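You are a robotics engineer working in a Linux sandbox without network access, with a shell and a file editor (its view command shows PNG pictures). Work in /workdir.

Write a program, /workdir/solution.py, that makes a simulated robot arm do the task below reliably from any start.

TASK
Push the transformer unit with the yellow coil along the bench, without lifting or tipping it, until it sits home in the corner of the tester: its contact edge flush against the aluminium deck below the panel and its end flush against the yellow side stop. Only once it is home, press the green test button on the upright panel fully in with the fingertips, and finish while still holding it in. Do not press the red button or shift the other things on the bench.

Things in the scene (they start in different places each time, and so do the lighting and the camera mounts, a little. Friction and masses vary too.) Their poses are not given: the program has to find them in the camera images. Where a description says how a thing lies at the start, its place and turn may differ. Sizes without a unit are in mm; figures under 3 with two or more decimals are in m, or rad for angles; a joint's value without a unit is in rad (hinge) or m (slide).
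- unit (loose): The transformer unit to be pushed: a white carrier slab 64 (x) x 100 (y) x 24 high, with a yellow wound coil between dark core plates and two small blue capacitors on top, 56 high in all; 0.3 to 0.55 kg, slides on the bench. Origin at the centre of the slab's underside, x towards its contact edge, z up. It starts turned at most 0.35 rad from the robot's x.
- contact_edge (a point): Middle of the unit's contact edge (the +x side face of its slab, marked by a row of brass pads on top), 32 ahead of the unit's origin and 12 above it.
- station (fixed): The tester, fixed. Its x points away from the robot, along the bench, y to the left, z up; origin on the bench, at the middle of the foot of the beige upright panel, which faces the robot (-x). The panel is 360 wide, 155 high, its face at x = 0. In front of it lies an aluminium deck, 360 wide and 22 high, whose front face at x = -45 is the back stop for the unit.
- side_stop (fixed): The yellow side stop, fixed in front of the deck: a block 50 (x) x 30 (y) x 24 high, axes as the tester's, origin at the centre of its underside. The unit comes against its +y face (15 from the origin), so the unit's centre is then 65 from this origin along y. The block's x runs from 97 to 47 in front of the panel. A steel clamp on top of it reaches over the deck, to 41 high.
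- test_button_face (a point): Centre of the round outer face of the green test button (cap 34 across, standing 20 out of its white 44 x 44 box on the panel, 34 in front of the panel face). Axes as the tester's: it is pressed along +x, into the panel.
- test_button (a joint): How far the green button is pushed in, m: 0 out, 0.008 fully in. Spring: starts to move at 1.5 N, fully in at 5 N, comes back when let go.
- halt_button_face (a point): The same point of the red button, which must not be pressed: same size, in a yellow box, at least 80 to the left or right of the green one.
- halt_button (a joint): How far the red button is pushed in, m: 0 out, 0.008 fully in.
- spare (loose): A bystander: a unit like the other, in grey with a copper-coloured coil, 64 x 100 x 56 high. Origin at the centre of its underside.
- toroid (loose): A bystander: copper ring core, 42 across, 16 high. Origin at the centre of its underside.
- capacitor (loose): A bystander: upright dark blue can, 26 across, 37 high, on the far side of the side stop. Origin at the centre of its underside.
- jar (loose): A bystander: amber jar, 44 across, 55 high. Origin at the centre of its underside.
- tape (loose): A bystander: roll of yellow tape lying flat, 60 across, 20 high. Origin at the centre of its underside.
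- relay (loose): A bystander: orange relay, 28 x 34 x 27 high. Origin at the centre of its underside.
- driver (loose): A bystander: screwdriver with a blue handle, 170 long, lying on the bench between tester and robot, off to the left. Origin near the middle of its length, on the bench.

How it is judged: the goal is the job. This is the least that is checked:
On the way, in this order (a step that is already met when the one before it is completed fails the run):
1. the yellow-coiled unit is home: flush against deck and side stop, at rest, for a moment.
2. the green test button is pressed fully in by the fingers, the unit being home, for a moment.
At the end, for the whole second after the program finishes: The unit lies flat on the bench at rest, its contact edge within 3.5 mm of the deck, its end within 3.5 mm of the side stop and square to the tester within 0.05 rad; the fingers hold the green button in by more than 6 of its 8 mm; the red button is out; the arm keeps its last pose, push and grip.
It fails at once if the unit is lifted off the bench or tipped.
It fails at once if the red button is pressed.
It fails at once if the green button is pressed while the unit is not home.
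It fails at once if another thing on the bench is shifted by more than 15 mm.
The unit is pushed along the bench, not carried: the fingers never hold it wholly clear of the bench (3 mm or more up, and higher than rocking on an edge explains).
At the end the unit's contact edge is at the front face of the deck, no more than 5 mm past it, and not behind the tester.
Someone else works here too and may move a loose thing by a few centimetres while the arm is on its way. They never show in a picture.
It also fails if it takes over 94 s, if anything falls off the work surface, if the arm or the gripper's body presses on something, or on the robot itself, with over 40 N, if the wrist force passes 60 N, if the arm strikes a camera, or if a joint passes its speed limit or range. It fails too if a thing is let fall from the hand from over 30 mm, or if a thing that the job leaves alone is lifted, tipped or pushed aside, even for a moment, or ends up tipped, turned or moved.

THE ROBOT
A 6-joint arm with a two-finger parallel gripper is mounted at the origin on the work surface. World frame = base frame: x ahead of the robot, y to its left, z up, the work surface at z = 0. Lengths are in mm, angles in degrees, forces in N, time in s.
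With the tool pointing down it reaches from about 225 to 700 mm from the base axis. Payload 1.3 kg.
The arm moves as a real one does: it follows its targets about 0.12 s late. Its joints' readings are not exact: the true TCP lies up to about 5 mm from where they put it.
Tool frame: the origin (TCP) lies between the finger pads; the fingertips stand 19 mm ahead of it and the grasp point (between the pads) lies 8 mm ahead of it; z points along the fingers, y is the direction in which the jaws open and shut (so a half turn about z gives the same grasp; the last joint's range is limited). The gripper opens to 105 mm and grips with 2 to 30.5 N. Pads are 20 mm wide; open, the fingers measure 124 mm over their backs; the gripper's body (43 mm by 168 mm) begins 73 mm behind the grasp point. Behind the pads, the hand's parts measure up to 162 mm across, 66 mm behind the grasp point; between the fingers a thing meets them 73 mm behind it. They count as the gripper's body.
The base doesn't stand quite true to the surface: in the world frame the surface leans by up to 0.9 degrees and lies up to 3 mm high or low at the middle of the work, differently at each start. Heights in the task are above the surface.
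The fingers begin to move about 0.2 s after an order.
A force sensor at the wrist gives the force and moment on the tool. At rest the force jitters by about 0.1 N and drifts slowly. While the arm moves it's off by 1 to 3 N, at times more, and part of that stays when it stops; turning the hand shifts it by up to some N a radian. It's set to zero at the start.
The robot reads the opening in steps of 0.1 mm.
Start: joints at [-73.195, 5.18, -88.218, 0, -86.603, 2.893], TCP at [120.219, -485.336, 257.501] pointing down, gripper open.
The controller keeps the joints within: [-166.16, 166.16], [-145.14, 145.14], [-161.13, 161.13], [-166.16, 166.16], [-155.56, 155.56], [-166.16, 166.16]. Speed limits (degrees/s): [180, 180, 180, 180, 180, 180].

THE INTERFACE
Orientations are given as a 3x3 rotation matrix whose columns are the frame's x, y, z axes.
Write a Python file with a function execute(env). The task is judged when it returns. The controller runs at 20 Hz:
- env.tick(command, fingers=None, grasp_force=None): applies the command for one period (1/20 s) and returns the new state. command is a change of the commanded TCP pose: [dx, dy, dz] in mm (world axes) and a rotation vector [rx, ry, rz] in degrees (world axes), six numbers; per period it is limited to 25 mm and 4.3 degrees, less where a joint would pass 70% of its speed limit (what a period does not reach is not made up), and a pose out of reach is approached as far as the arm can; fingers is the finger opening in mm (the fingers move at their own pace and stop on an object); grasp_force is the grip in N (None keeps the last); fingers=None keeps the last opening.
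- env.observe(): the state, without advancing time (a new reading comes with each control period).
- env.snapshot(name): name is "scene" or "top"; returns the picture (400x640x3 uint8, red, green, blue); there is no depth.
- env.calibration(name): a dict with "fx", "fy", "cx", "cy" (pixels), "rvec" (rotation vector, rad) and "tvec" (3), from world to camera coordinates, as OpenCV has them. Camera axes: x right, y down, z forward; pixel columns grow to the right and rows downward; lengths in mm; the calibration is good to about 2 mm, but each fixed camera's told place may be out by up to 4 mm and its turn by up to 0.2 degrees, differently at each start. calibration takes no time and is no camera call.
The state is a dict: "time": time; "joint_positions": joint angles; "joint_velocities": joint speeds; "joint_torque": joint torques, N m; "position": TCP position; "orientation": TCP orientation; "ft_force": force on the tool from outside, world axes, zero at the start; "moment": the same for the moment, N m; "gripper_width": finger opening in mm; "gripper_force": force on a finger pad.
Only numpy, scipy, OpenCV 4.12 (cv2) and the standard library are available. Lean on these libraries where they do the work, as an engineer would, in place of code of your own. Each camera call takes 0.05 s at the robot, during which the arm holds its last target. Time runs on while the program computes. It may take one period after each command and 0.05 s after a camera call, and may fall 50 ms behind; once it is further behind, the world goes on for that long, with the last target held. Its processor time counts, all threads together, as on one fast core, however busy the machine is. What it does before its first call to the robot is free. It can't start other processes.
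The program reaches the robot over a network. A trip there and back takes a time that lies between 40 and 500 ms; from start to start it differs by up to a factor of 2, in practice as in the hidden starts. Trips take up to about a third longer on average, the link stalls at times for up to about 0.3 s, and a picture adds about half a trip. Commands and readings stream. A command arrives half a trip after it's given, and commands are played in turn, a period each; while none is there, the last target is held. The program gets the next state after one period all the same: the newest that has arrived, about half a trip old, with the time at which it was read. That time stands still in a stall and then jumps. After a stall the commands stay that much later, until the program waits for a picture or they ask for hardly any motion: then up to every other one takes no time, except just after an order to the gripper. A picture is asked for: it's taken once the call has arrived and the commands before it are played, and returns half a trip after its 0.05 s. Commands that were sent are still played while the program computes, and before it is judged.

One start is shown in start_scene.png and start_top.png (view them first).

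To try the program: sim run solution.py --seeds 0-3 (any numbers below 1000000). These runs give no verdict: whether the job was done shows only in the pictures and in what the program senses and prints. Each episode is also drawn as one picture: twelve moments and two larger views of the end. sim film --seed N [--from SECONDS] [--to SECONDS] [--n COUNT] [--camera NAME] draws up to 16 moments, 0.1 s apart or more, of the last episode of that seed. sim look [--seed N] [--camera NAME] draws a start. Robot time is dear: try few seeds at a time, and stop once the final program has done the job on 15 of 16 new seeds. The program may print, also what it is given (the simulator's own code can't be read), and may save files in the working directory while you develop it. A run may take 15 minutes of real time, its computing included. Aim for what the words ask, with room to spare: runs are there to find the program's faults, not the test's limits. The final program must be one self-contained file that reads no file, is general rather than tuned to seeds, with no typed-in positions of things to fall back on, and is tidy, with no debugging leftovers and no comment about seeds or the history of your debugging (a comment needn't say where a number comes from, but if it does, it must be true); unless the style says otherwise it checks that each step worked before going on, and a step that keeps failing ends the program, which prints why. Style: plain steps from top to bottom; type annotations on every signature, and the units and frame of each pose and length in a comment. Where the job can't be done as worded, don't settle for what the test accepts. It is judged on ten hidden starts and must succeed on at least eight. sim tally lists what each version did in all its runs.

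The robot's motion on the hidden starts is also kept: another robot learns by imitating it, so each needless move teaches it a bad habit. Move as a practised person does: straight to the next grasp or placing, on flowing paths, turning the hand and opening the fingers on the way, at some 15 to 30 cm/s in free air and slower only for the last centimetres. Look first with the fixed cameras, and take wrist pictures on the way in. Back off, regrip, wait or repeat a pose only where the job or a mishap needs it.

View /workdir/start_scene.png

View /workdir/start_top.png

```bash
cd /workdir; ls -la; sim --help; sim run --help; sim look --help; sim film --help; nproc; python3 -c "import matplotlib"
```

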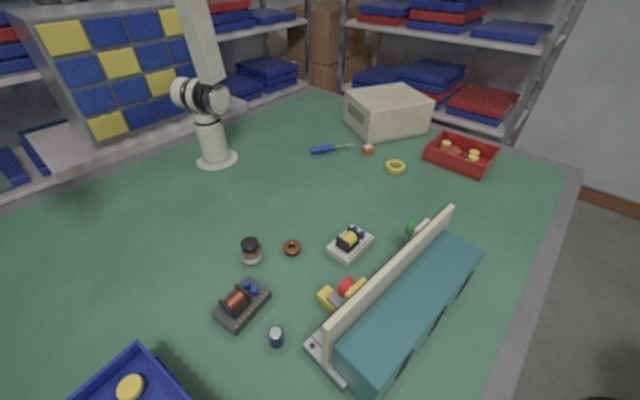

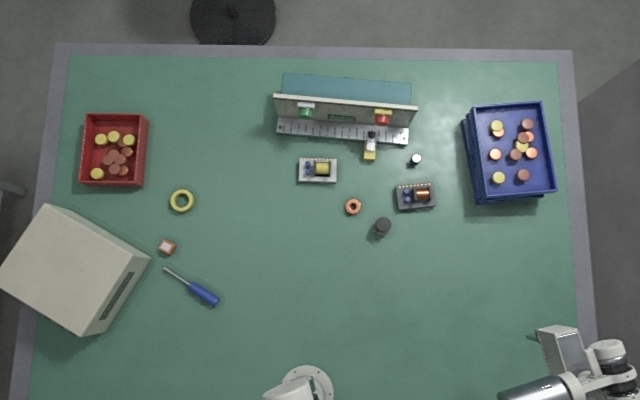

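```text
total 656
drwxr-xr-x  3 agent agent   4096 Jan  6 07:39 .
drwxr-xr-x 23 root  root    4096 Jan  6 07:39 ..
drwxr-xr-x  2 agent agent   4096 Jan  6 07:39 pics
-rw-r--r--  1 agent agent 344480 Jan  1  1970 start_scene.png
-rw-r--r--  1 agent agent 311135 Jan  1  1970 start_top.png
usage: sim [-h] {run,look,film,tally} ...

positional arguments:
  {run,look,film,tally}

options:
  -h, --help            show this help message and exit
usage: sim run [-h] [--seeds SEEDS] [--film] program

positional arguments:
  program

options:
  -h, --help     show this help message and exit
  --seeds SEEDS
  --film
usage: sim look [-h] [--seed SEED] [--camera CAMERA]

options:
  -h, --help       show this help message and exit
  --seed SEED
  --camera CAMERA
usage: sim film [-h] [--seed SEED] [--from START] [--to STOP] [--n N]
                [--camera CAMERA]

options:
  -h, --help       show this help message and exit
  --seed SEED
  --from START
  --to STOP
  --n N
  --camera CAMERA
4
Traceback (most recent call last):
  File "<string>", line 1, in <module>
    import matplotlib
ModuleNotFoundError: No module named 'matplotlib'
```

```bash
cd /workdir; mkdir -p data; cat > grab.py <<'E'
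import numpy as np, cv2, pickle, time, os
def execute(env):
    s=env.observe()
    d={'state':s}
    for n in('top','scene'):
        d[n]=[env.snapshot(n) for _ in range(2)]
        d['cal_'+n]=env.calibration(n)
        print(n,d['cal_'+n],env.observe()['time'])
    k=len(os.listdir('data'))
    pickle.dump(d,open('data/%03d.pkl'%k,'wb'))
    print(k,s)
E
sim run grab.py --seeds 0-0; ls data pics; sim look --seed 1
```

```text
seed 0: ran (2.12 s)
  peaks (forces smoothed over 0.04 s; joint_speed as a share of its limit): {'wrist_N': 0.01, 'joint_speed': 0.0}
  printed:
    top {'fx': 462.4579848873045, 'fy': 462.4579848873045, 'cx': 324.9290697444129, 'cy': 200.569254335837, 'rvec': array([ 2.0816606 , -2.13519379,  0.21125861]), 'tvec': array([ -22.55634508,  493.8921435 , 1140.91648005])} 0.3583
    scene {'fx': 290.14961634021944, 'fy': 290.14961634021944, 'cx': 313.1875668984393, 'cy': 201.1039110752756, 'rvec': array([ 2.1786348 ,  0.8645199 , -0.37036253]), 'tvec': array([-330.73831206, -162.80494835, 1002.66284722])} 0.775
    0 {'time': 0.0, 'joint_positions': array([-7.31963265e+01,  5.20981208e+00, -8.82229285e+01,  7.29259929e-03,
           -8.66029550e+01,  2.89059840e+00]), 'joint_velocities': array([ 0.04540228, -0.01618623, -0.02689287, -0.0141667 , -0.03973286,
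            0.02591371]), 'joint_torque': array([ 9.13093011e-03, -1.15241452e+01,  1.02145616e+01, -3.88844462e-01,
            1.44467648e-02,  1.77996261e-02]), 'position': array([ 120.24084786, -485.3208972 ,  257.19436324]), 'orientation': array([[ 2.40442179e-01, -9.70663461e-01, -5.84754941e-05],
           [-9.70663259e-01, -2.40442167e-01,  6.33134527e-04],
           [-6.28620526e-04, -9.54722315e-05, -9.99999798e-01]]), 'ft_force': array([0., 0., 0.]), 'moment': array([-8.18272223e-05, -1.15133516e-03,  6.96454612e-04]), 'gripper_force': 0.0, 'gripper_width': 105.08}
1 run
data:
000.pkl

pics:
picture: /workdir/pics/look_1.png
```

```bash
cd /workdir; sim run grab.py --seeds 1-11 | grep -E "^seed|top"; ls data pics; cat > v.py <<'E'
import pickle,cv2,numpy as np,glob
D=[pickle.load(open(f,'rb')) for f in sorted(glob.glob('data/*.pkl'))]
T=[cv2.resize(d['top'][0][40:280,190:510,::-1],None,fx=2,fy=2,interpolation=cv2.INTER_CUBIC) for d in D]
cv2.imwrite('a.png',np.vstack([np.hstack(T[i:i+3]) for i in range(0,12,3)]))
T=[cv2.resize(d['scene'][0][160:400,200:520,::-1],None,fx=2,fy=2,interpolation=cv2.INTER_CUBIC) for d in D]
cv2.imwrite('b.png',np.vstack([np.hstack(T[i:i+3]) for i in range(0,12,3)]))
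for d in D:
  for n in('top','scene'):
    c=d['cal_'+n];R=cv2.Rodrigues(c['rvec'])[0];print(n,(-R.T@c['tvec']).round(),np.std(d[n][0].astype(float)-d[n][1]),end=' ')
  print()
E
python3 v.py
```

View /workdir/a.png

View /workdir/b.png

```text
seed 1: ran (2.36 s)
    top {'fx': 462.4579848873045, 'fy': 462.4579848873045, 'cx': 324.9290697444129, 'cy': 200.569254335837, 'rvec': array([ 2.07010586, -2.15754753,  0.21286759]), 'tvec': array([  -3.38641523,  491.50578473, 1166.46022966])} 0.475
seed 2: ran (2.09 s)
    top {'fx': 462.4579848873045, 'fy': 462.4579848873045, 'cx': 324.9290697444129, 'cy': 200.569254335837, 'rvec': array([ 1.99282585, -2.22295655,  0.2295064 ]), 'tvec': array([  18.03512848,  494.52198014, 1163.86543866])} 0.3833
seed 3: ran (2.26 s)
    top {'fx': 462.4579848873045, 'fy': 462.4579848873045, 'cx': 324.9290697444129, 'cy': 200.569254335837, 'rvec': array([ 2.13563337, -2.08911584,  0.19326853]), 'tvec': array([ -17.24773658,  472.22815863, 1167.16307592])} 0.4167
seed 4: ran (2.12 s)
    top {'fx': 462.4579848873045, 'fy': 462.4579848873045, 'cx': 324.9290697444129, 'cy': 200.569254335837, 'rvec': array([ 2.2023679 , -2.0102398 ,  0.21564501]), 'tvec': array([ -57.16049735,  494.30369658, 1168.11597472])} 0.3417
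seed 5: ran (2.29 s)
    top {'fx': 462.4579848873045, 'fy': 462.4579848873045, 'cx': 324.9290697444129, 'cy': 200.569254335837, 'rvec': array([ 1.99457058, -2.22458994,  0.20936325]), 'tvec': array([  19.98420865,  484.82583771, 1153.90913989])} 0.5083
seed 6: ran (2.09 s)
    top {'fx': 462.4579848873045, 'fy': 462.4579848873045, 'cx': 324.9290697444129, 'cy': 200.569254335837, 'rvec': array([ 2.13570832, -2.11582798,  0.18861198]), 'tvec': array([ -39.3221569 ,  498.92129192, 1163.54187486])} 0.3833
seed 7: ran (2.35 s)
    top {'fx': 462.4579848873045, 'fy': 462.4579848873045, 'cx': 324.9290697444129, 'cy': 200.569254335837, 'rvec': array([ 2.20215904, -1.97849134,  0.22143332]), 'tvec': array([ -61.90050847,  486.87674861, 1139.96355403])} 0.475
seed 8: ran (2.22 s)
    top {'fx': 462.4579848873045, 'fy': 462.4579848873045, 'cx': 324.9290697444129, 'cy': 200.569254335837, 'rvec': array([ 2.16666286, -2.10865407,  0.23064873]), 'tvec': array([ -56.44497583,  489.51227614, 1162.77395192])} 0.4
seed 9: ran (2.23 s)
    top {'fx': 462.4579848873045, 'fy': 462.4579848873045, 'cx': 324.9290697444129, 'cy': 200.569254335837, 'rvec': array([ 2.06721776, -2.16280878,  0.22395852]), 'tvec': array([  -5.2556523 ,  501.6639286 , 1165.24981664])} 0.3917
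seed 10: ran (2.13 s)
    top {'fx': 462.4579848873045, 'fy': 462.4579848873045, 'cx': 324.9290697444129, 'cy': 200.569254335837, 'rvec': array([ 2.16946342, -2.11204588,  0.17339819]), 'tvec': array([ -49.08678704,  472.48167108, 1190.43329909])} 0.3667
seed 11: ran (2.04 s)
    top {'fx': 462.4579848873045, 'fy': 462.4579848873045, 'cx': 324.9290697444129, 'cy': 200.569254335837, 'rvec': array([ 2.17200427, -2.04232737,  0.22269121]), 'tvec': array([ -41.94512437,  487.38193548, 1166.77081076])} 0.325
data:
000.pkl
001.pkl
002.pkl
003.pkl
004.pkl
005.pkl
006.pkl
007.pkl
008.pkl
009.pkl
010.pkl
011.pkl

pics:
look_1.png
top [ 247.  -41. 1218.] 2.047866477421776 scene [ 818. -396.  561.] 3.1694892039899716 
top [ 247.  -21. 1241.] 2.0620235768929334 scene [ 827. -415.  523.] 3.1359806304058275 
top [ 237.  -17. 1242.] 2.036625608830556 scene [ 836. -391.  545.] 3.319386565978131 
top [ 237.  -26. 1236.] 2.047352056803373 scene [ 828. -405.  552.] 3.1218692676345015 
top [ 244.  -30. 1246.] 2.02606967626713 scene [ 838. -375.  550.] 3.2216409271774986 
top [ 242.  -25. 1228.] 2.0736542435436274 scene [ 824. -412.  544.] 3.1708723014837137 
top [ 283.  -39. 1234.] 2.0567799283834423 scene [ 826. -402.  553.] 3.0242818048881186 
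top [ 222.  -44. 1220.] 2.019872200375445 scene [ 807. -415.  524.] 2.954928110648231 
top [ 268.  -10. 1234.] 2.0335707324312566 scene [ 852. -393.  523.] 2.835407942878781 
top [ 253.  -16. 1243.] 2.0523324564203445 scene [ 832. -382.  533.] 3.1788802413147543 
top [ 281.  -34. 1250.] 2.041335431931935 scene [ 827. -391.  543.] 3.1090470912861536 
top [ 232.  -23. 1244.] 2.024851837052723 scene [ 810. -372.  549.] 2.9945945116217945
```

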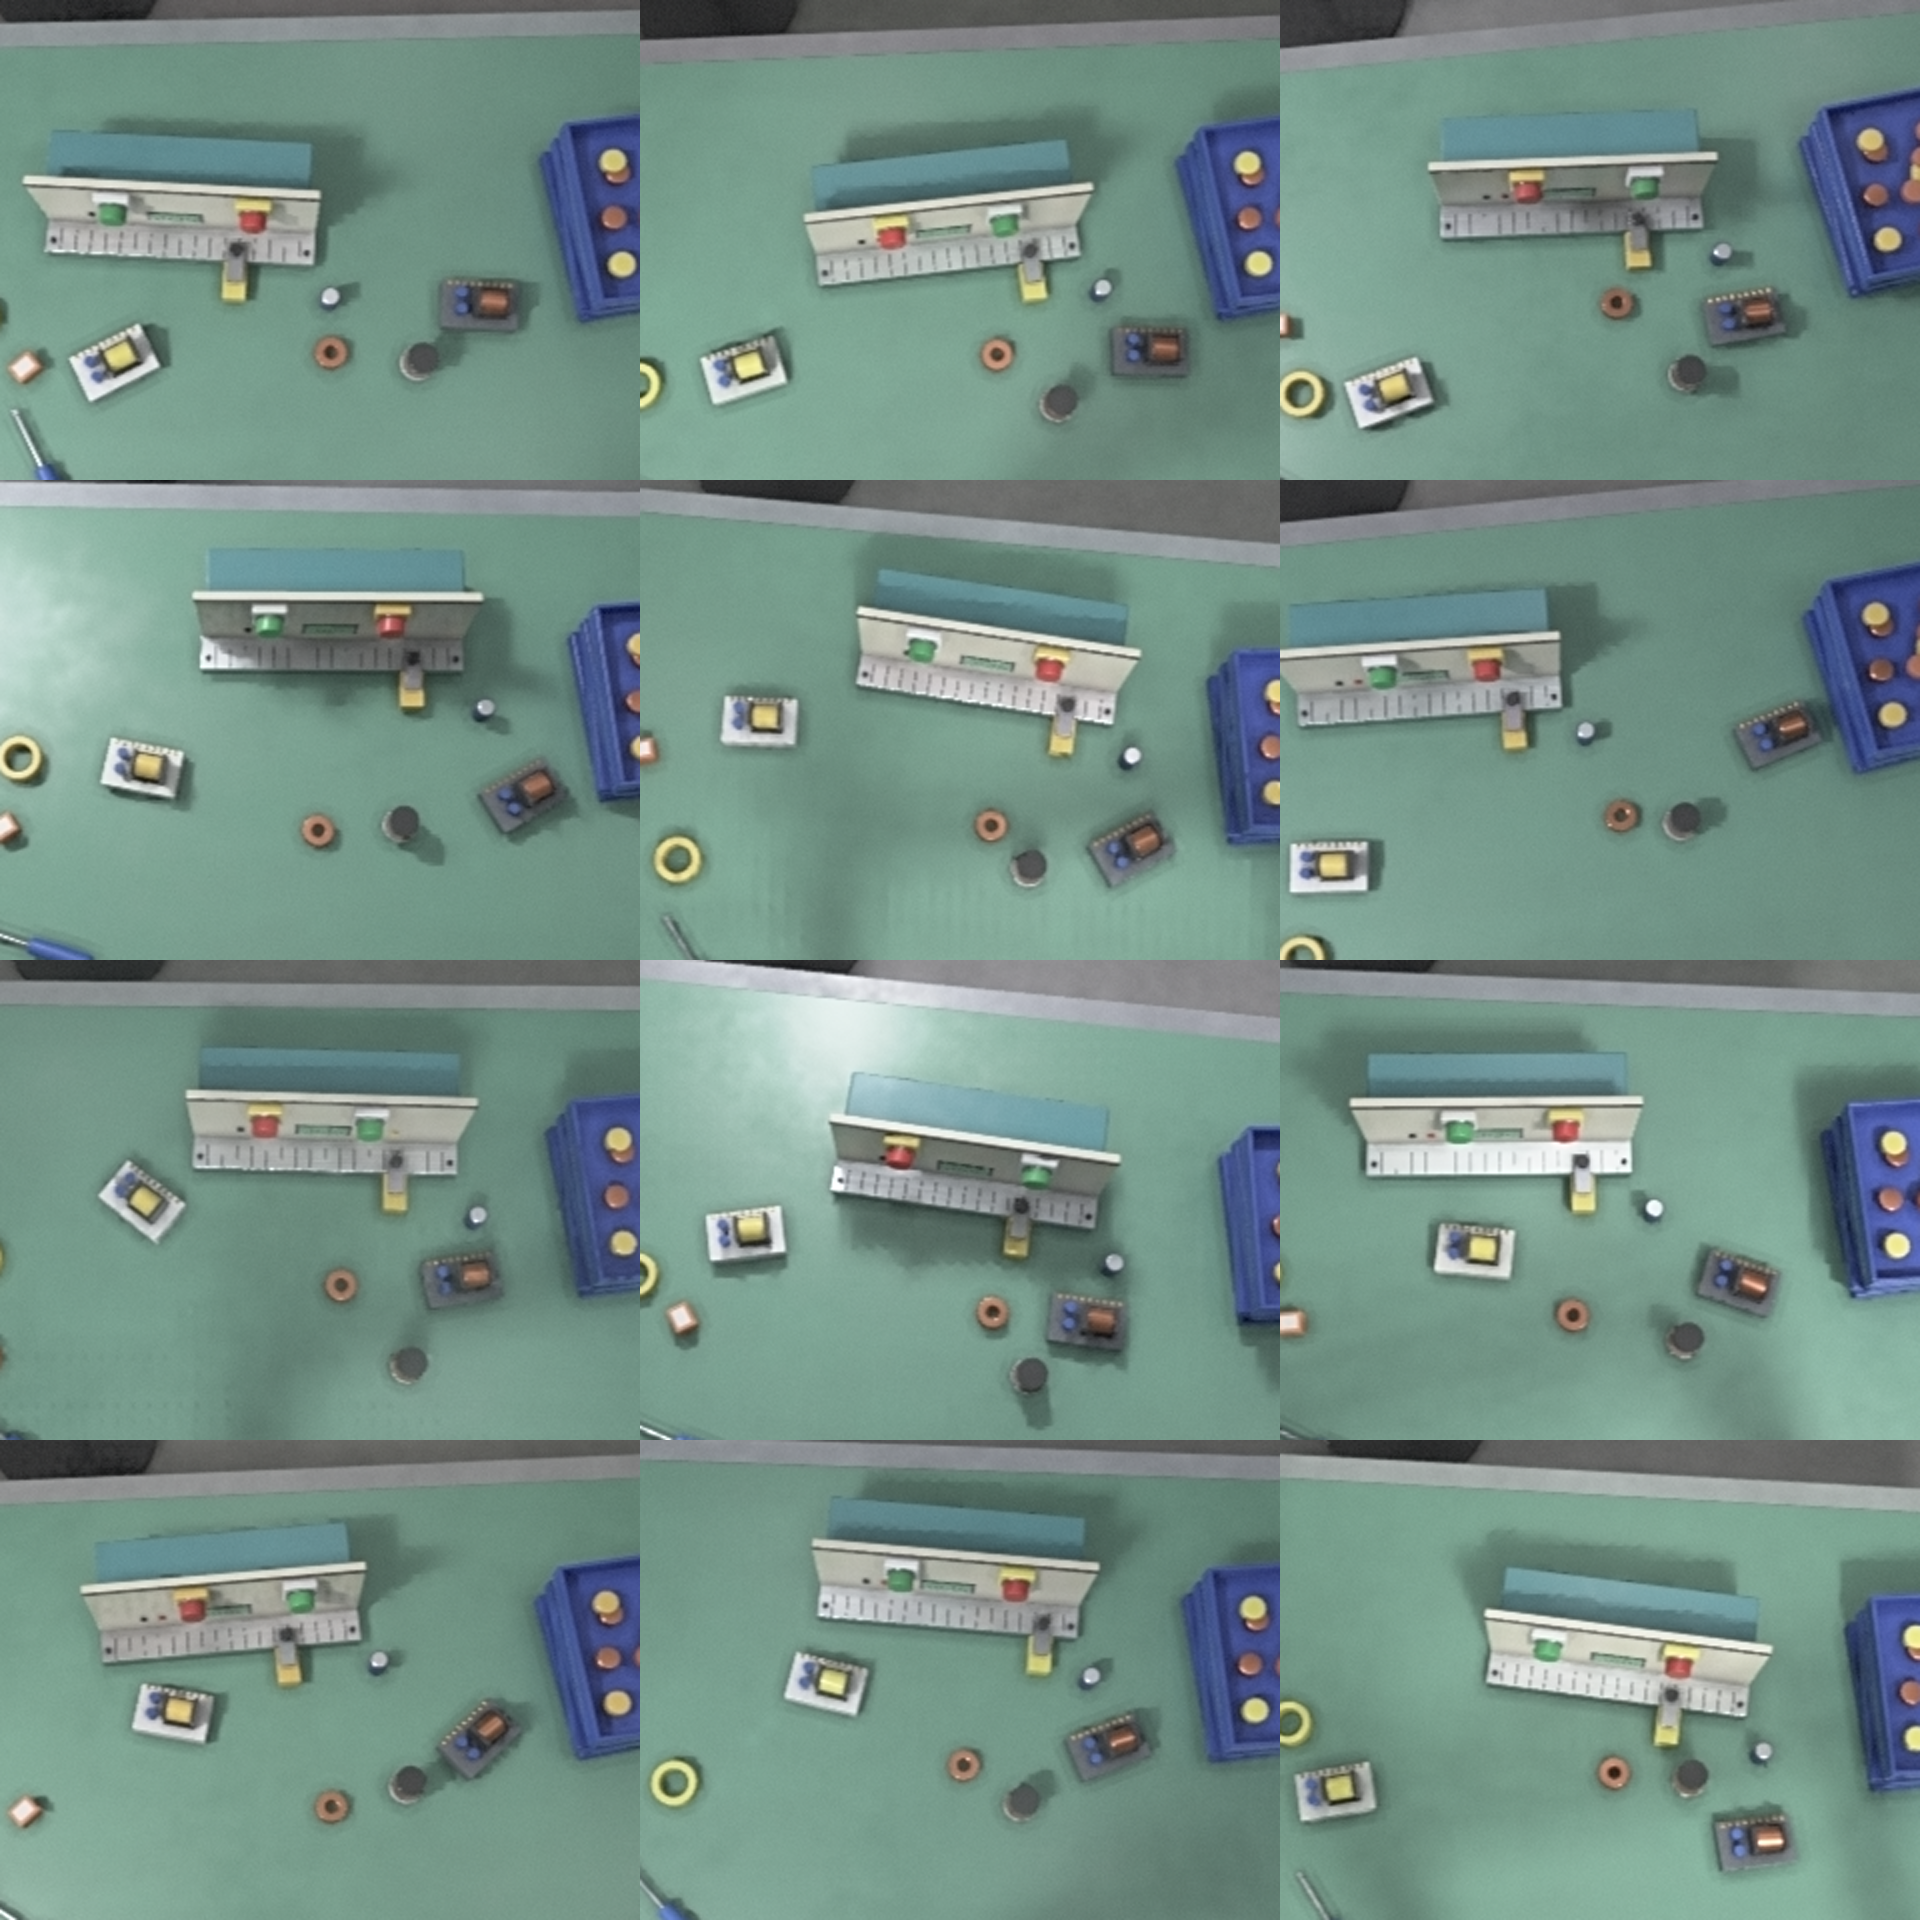

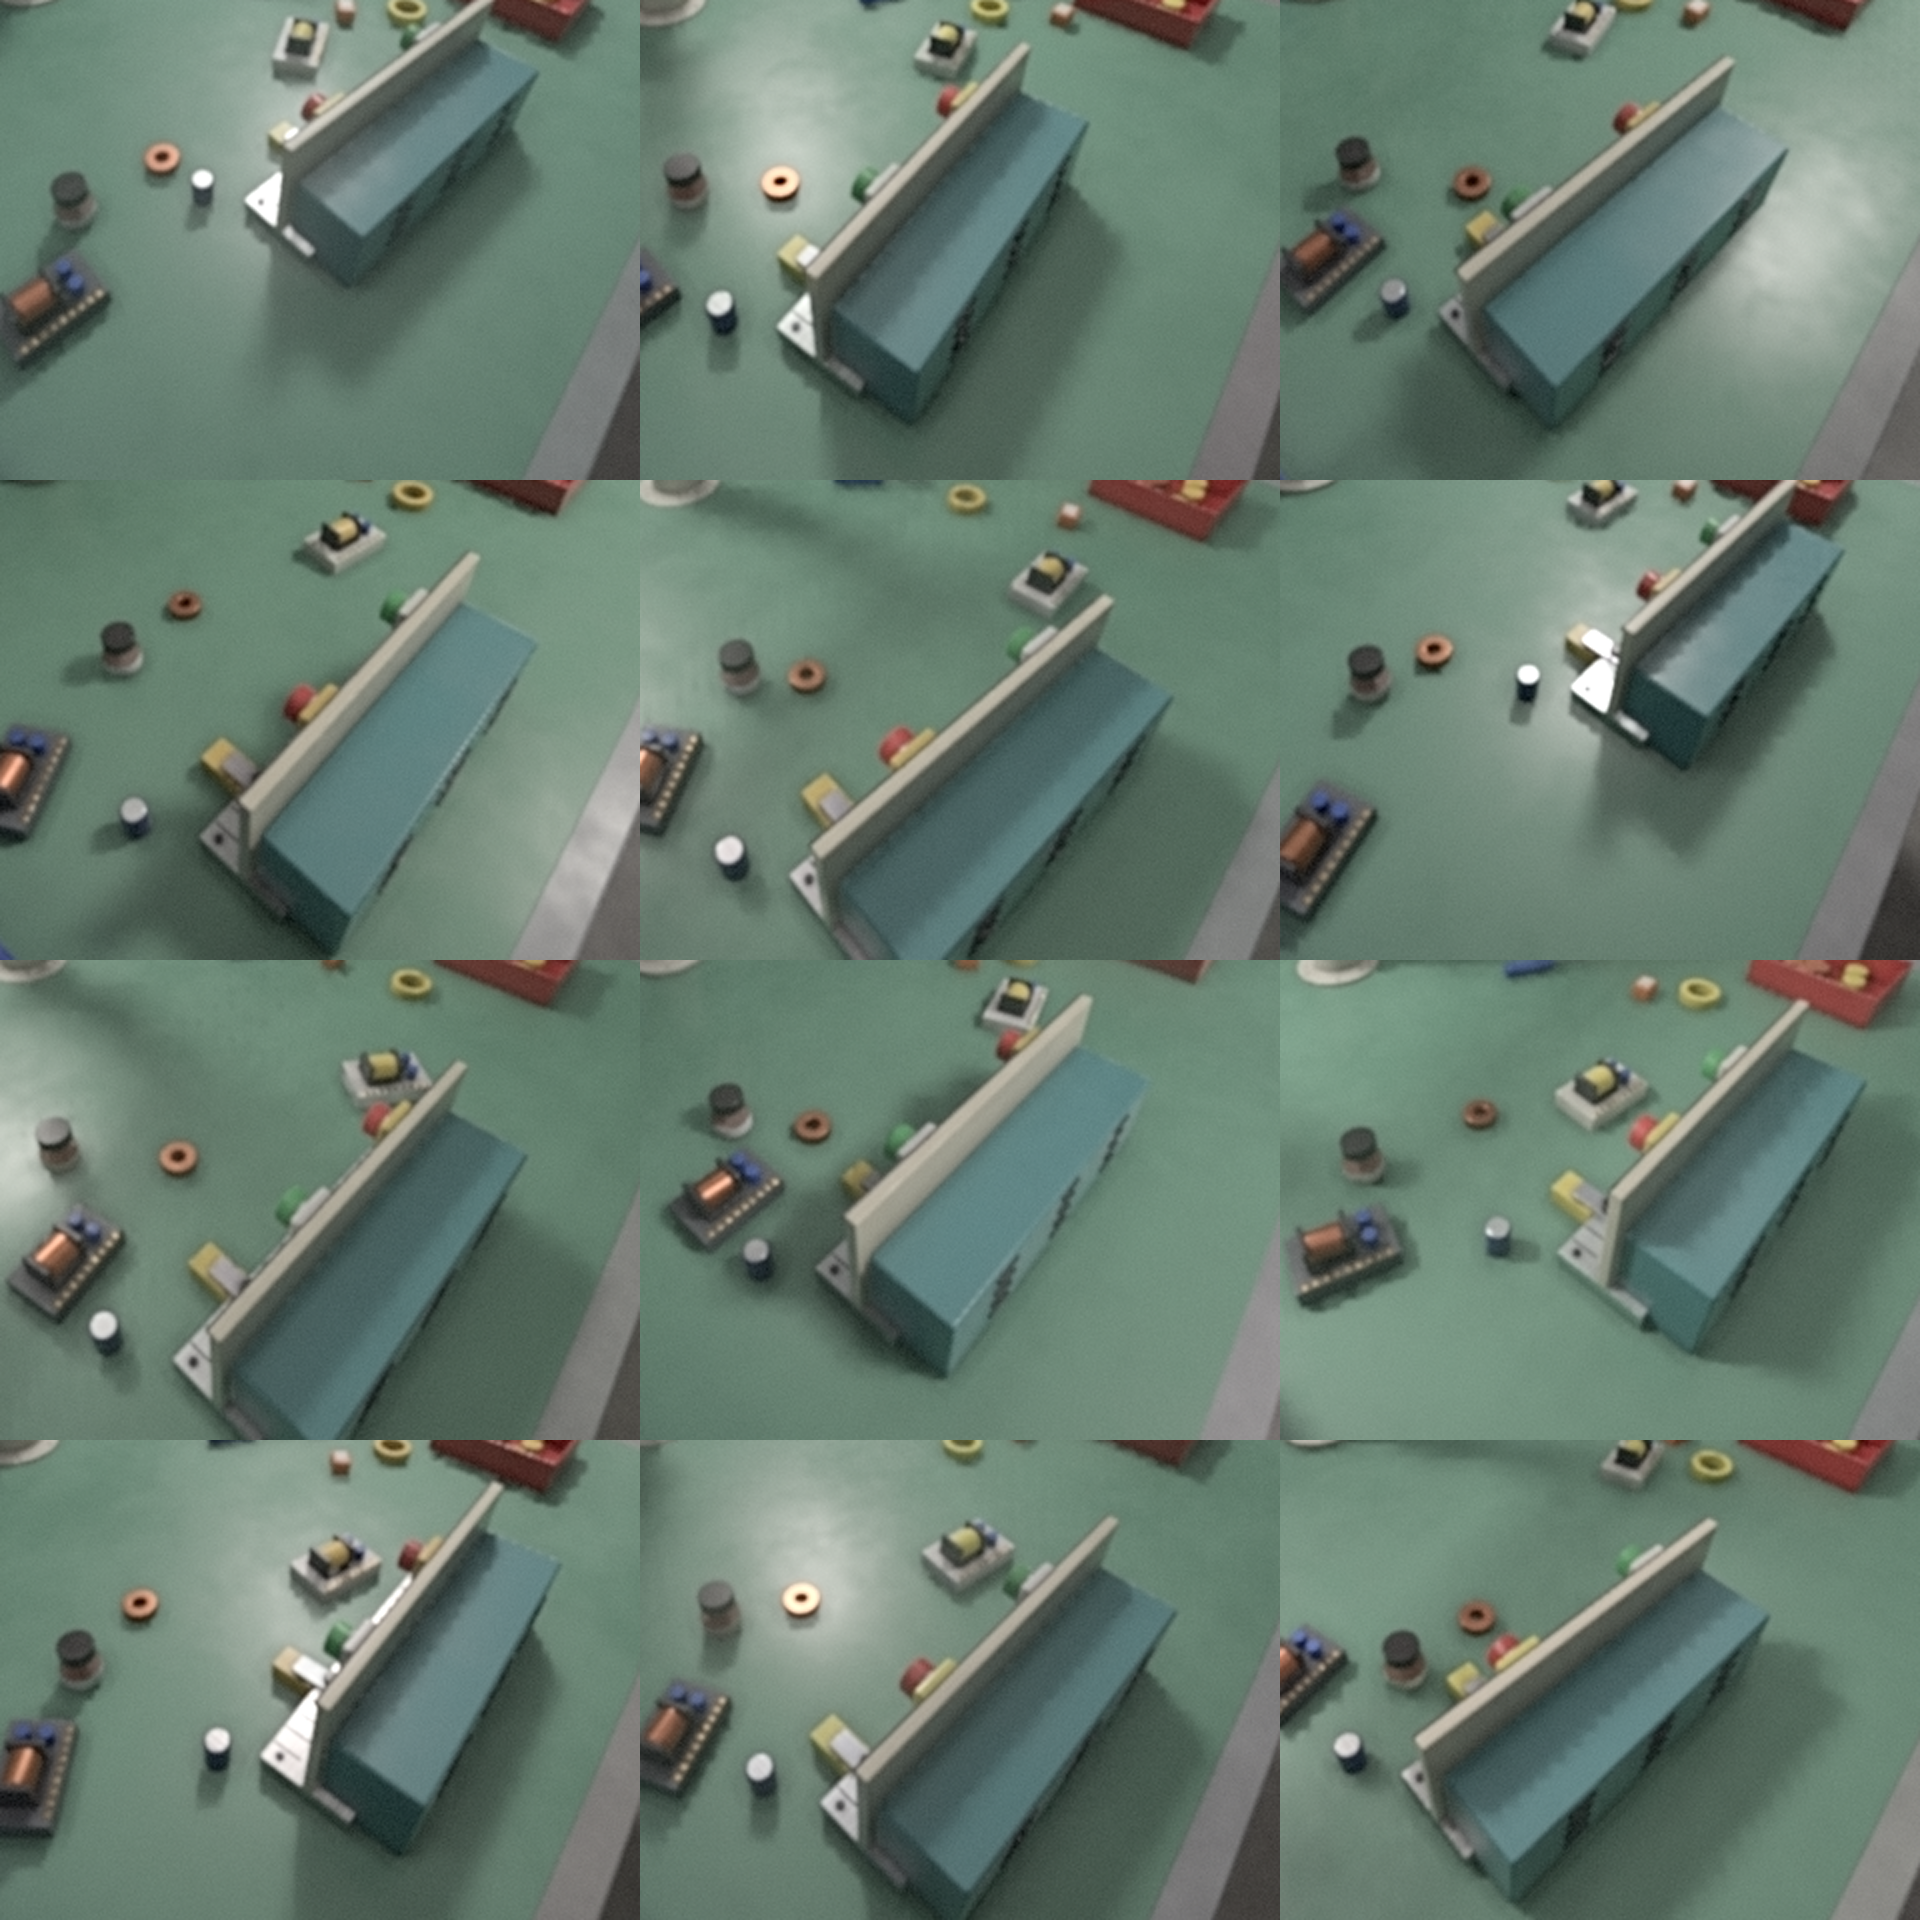

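```bash
cd /workdir; cat > v2.py <<'E'
import pickle,cv2,numpy as np,glob
D=[pickle.load(open(f,'rb')) for f in sorted(glob.glob('data/*.pkl'))]
def ortho(d,z,x0=330,x1=760,y0=-220,y1=330,s=3):
    c=d['cal_top'];K=np.array([[c['fx'],0,c['cx']],[0,c['fy'],c['cy']],[0,0,1]])
    X,Y=np.meshgrid(np.arange(x1,x0,-1/s),np.arange(y1,y0,-1/s),indexing='ij')
    R=cv2.Rodrigues(c['rvec'])[0]
    P=(np.stack([X,Y,0*X+z],-1)@R.T+c['tvec'])@K.T
    im=(d['top'][0]/2+d['top'][1]/2).astype(np.uint8)
    return cv2.remap(im[:,:,::-1],(P[...,0]/P[...,2]).astype('f4'),(P[...,1]/P[...,2]).astype('f4'),cv2.INTER_CUBIC)
cv2.imwrite('a.png',ortho(D[8],24))
E
python3 v2.py; sim look --seed 8 --camera xx; sim look --seed 8
```

View /workdir/a.png

View /workdir/pics/look_8.png

```text
picture: /workdir/pics/look_3.png
refused: cameras: scene, top
```

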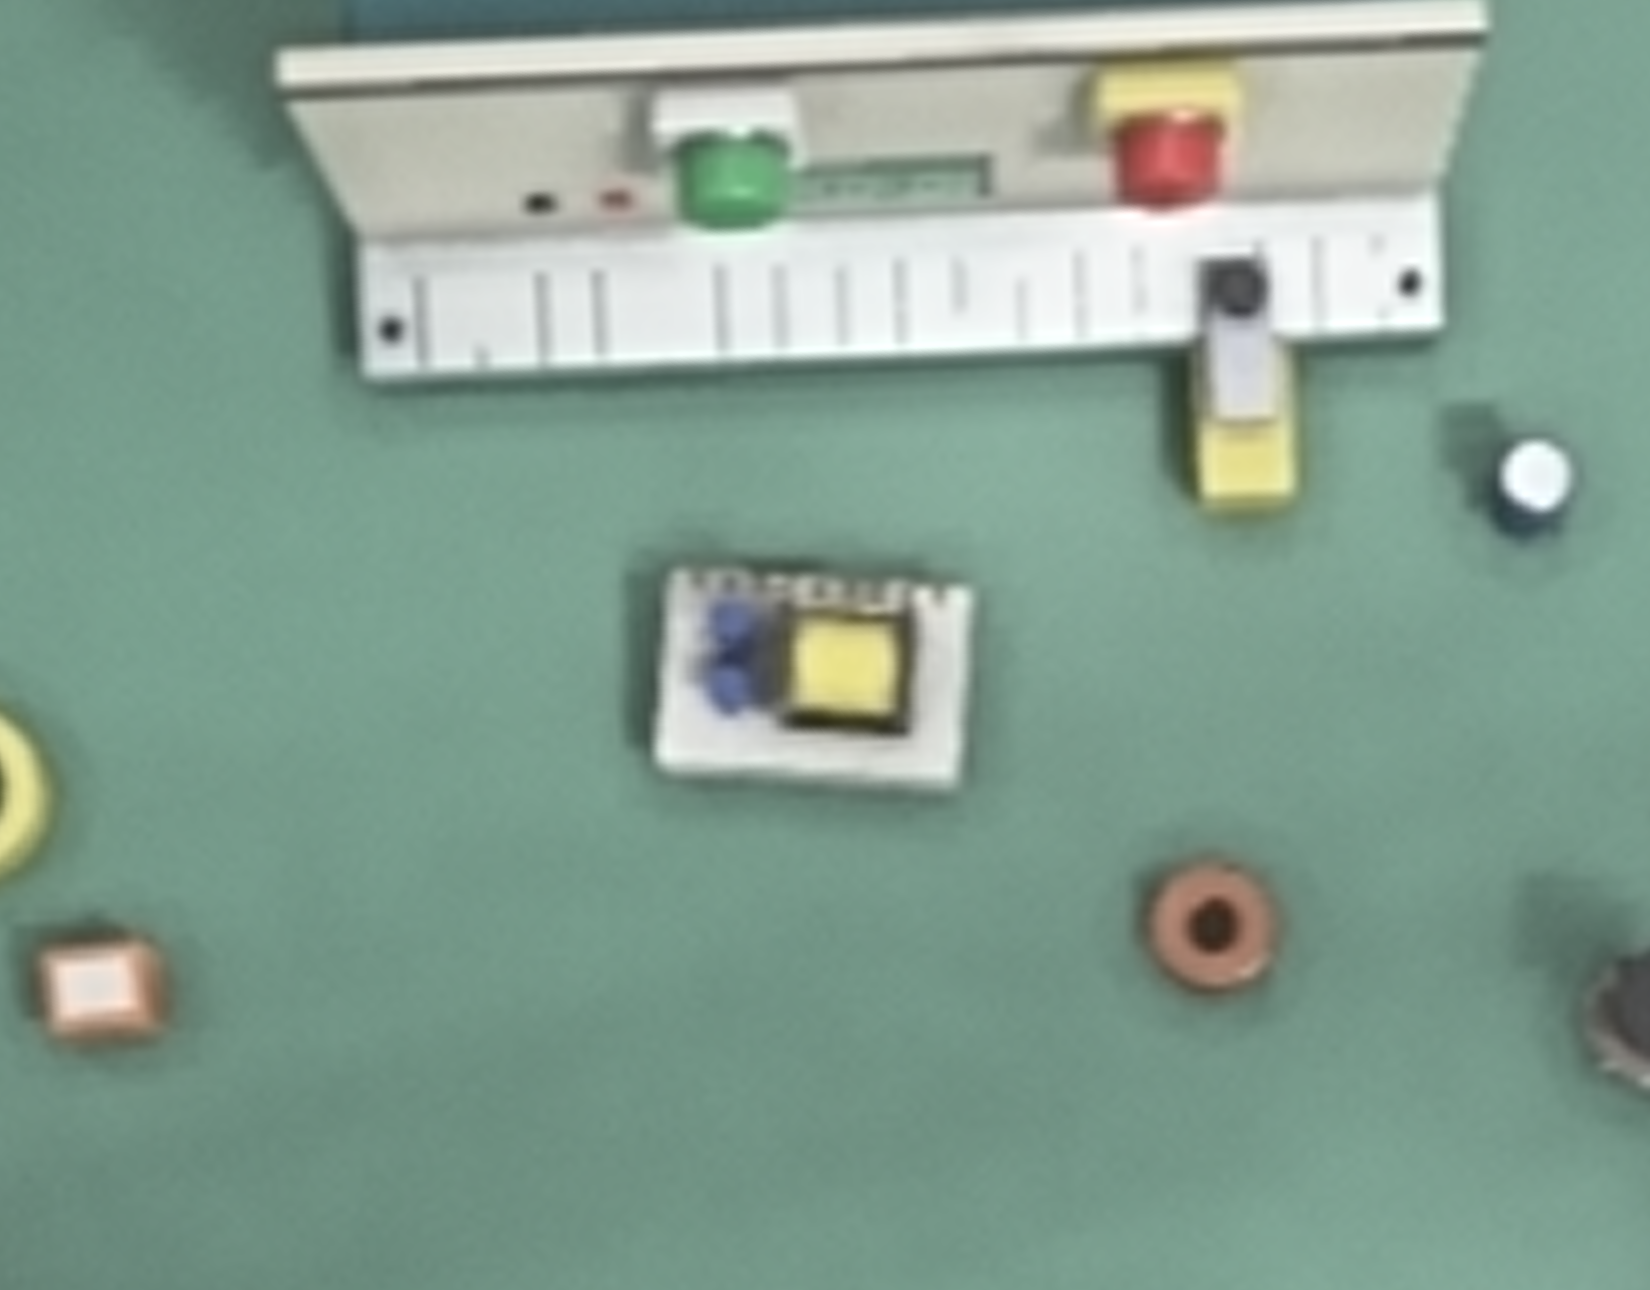

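```text
The path /workdir/pics/look_8.png does not exist. Please provide a valid path.
```

View /workdir/pics/look_3.png

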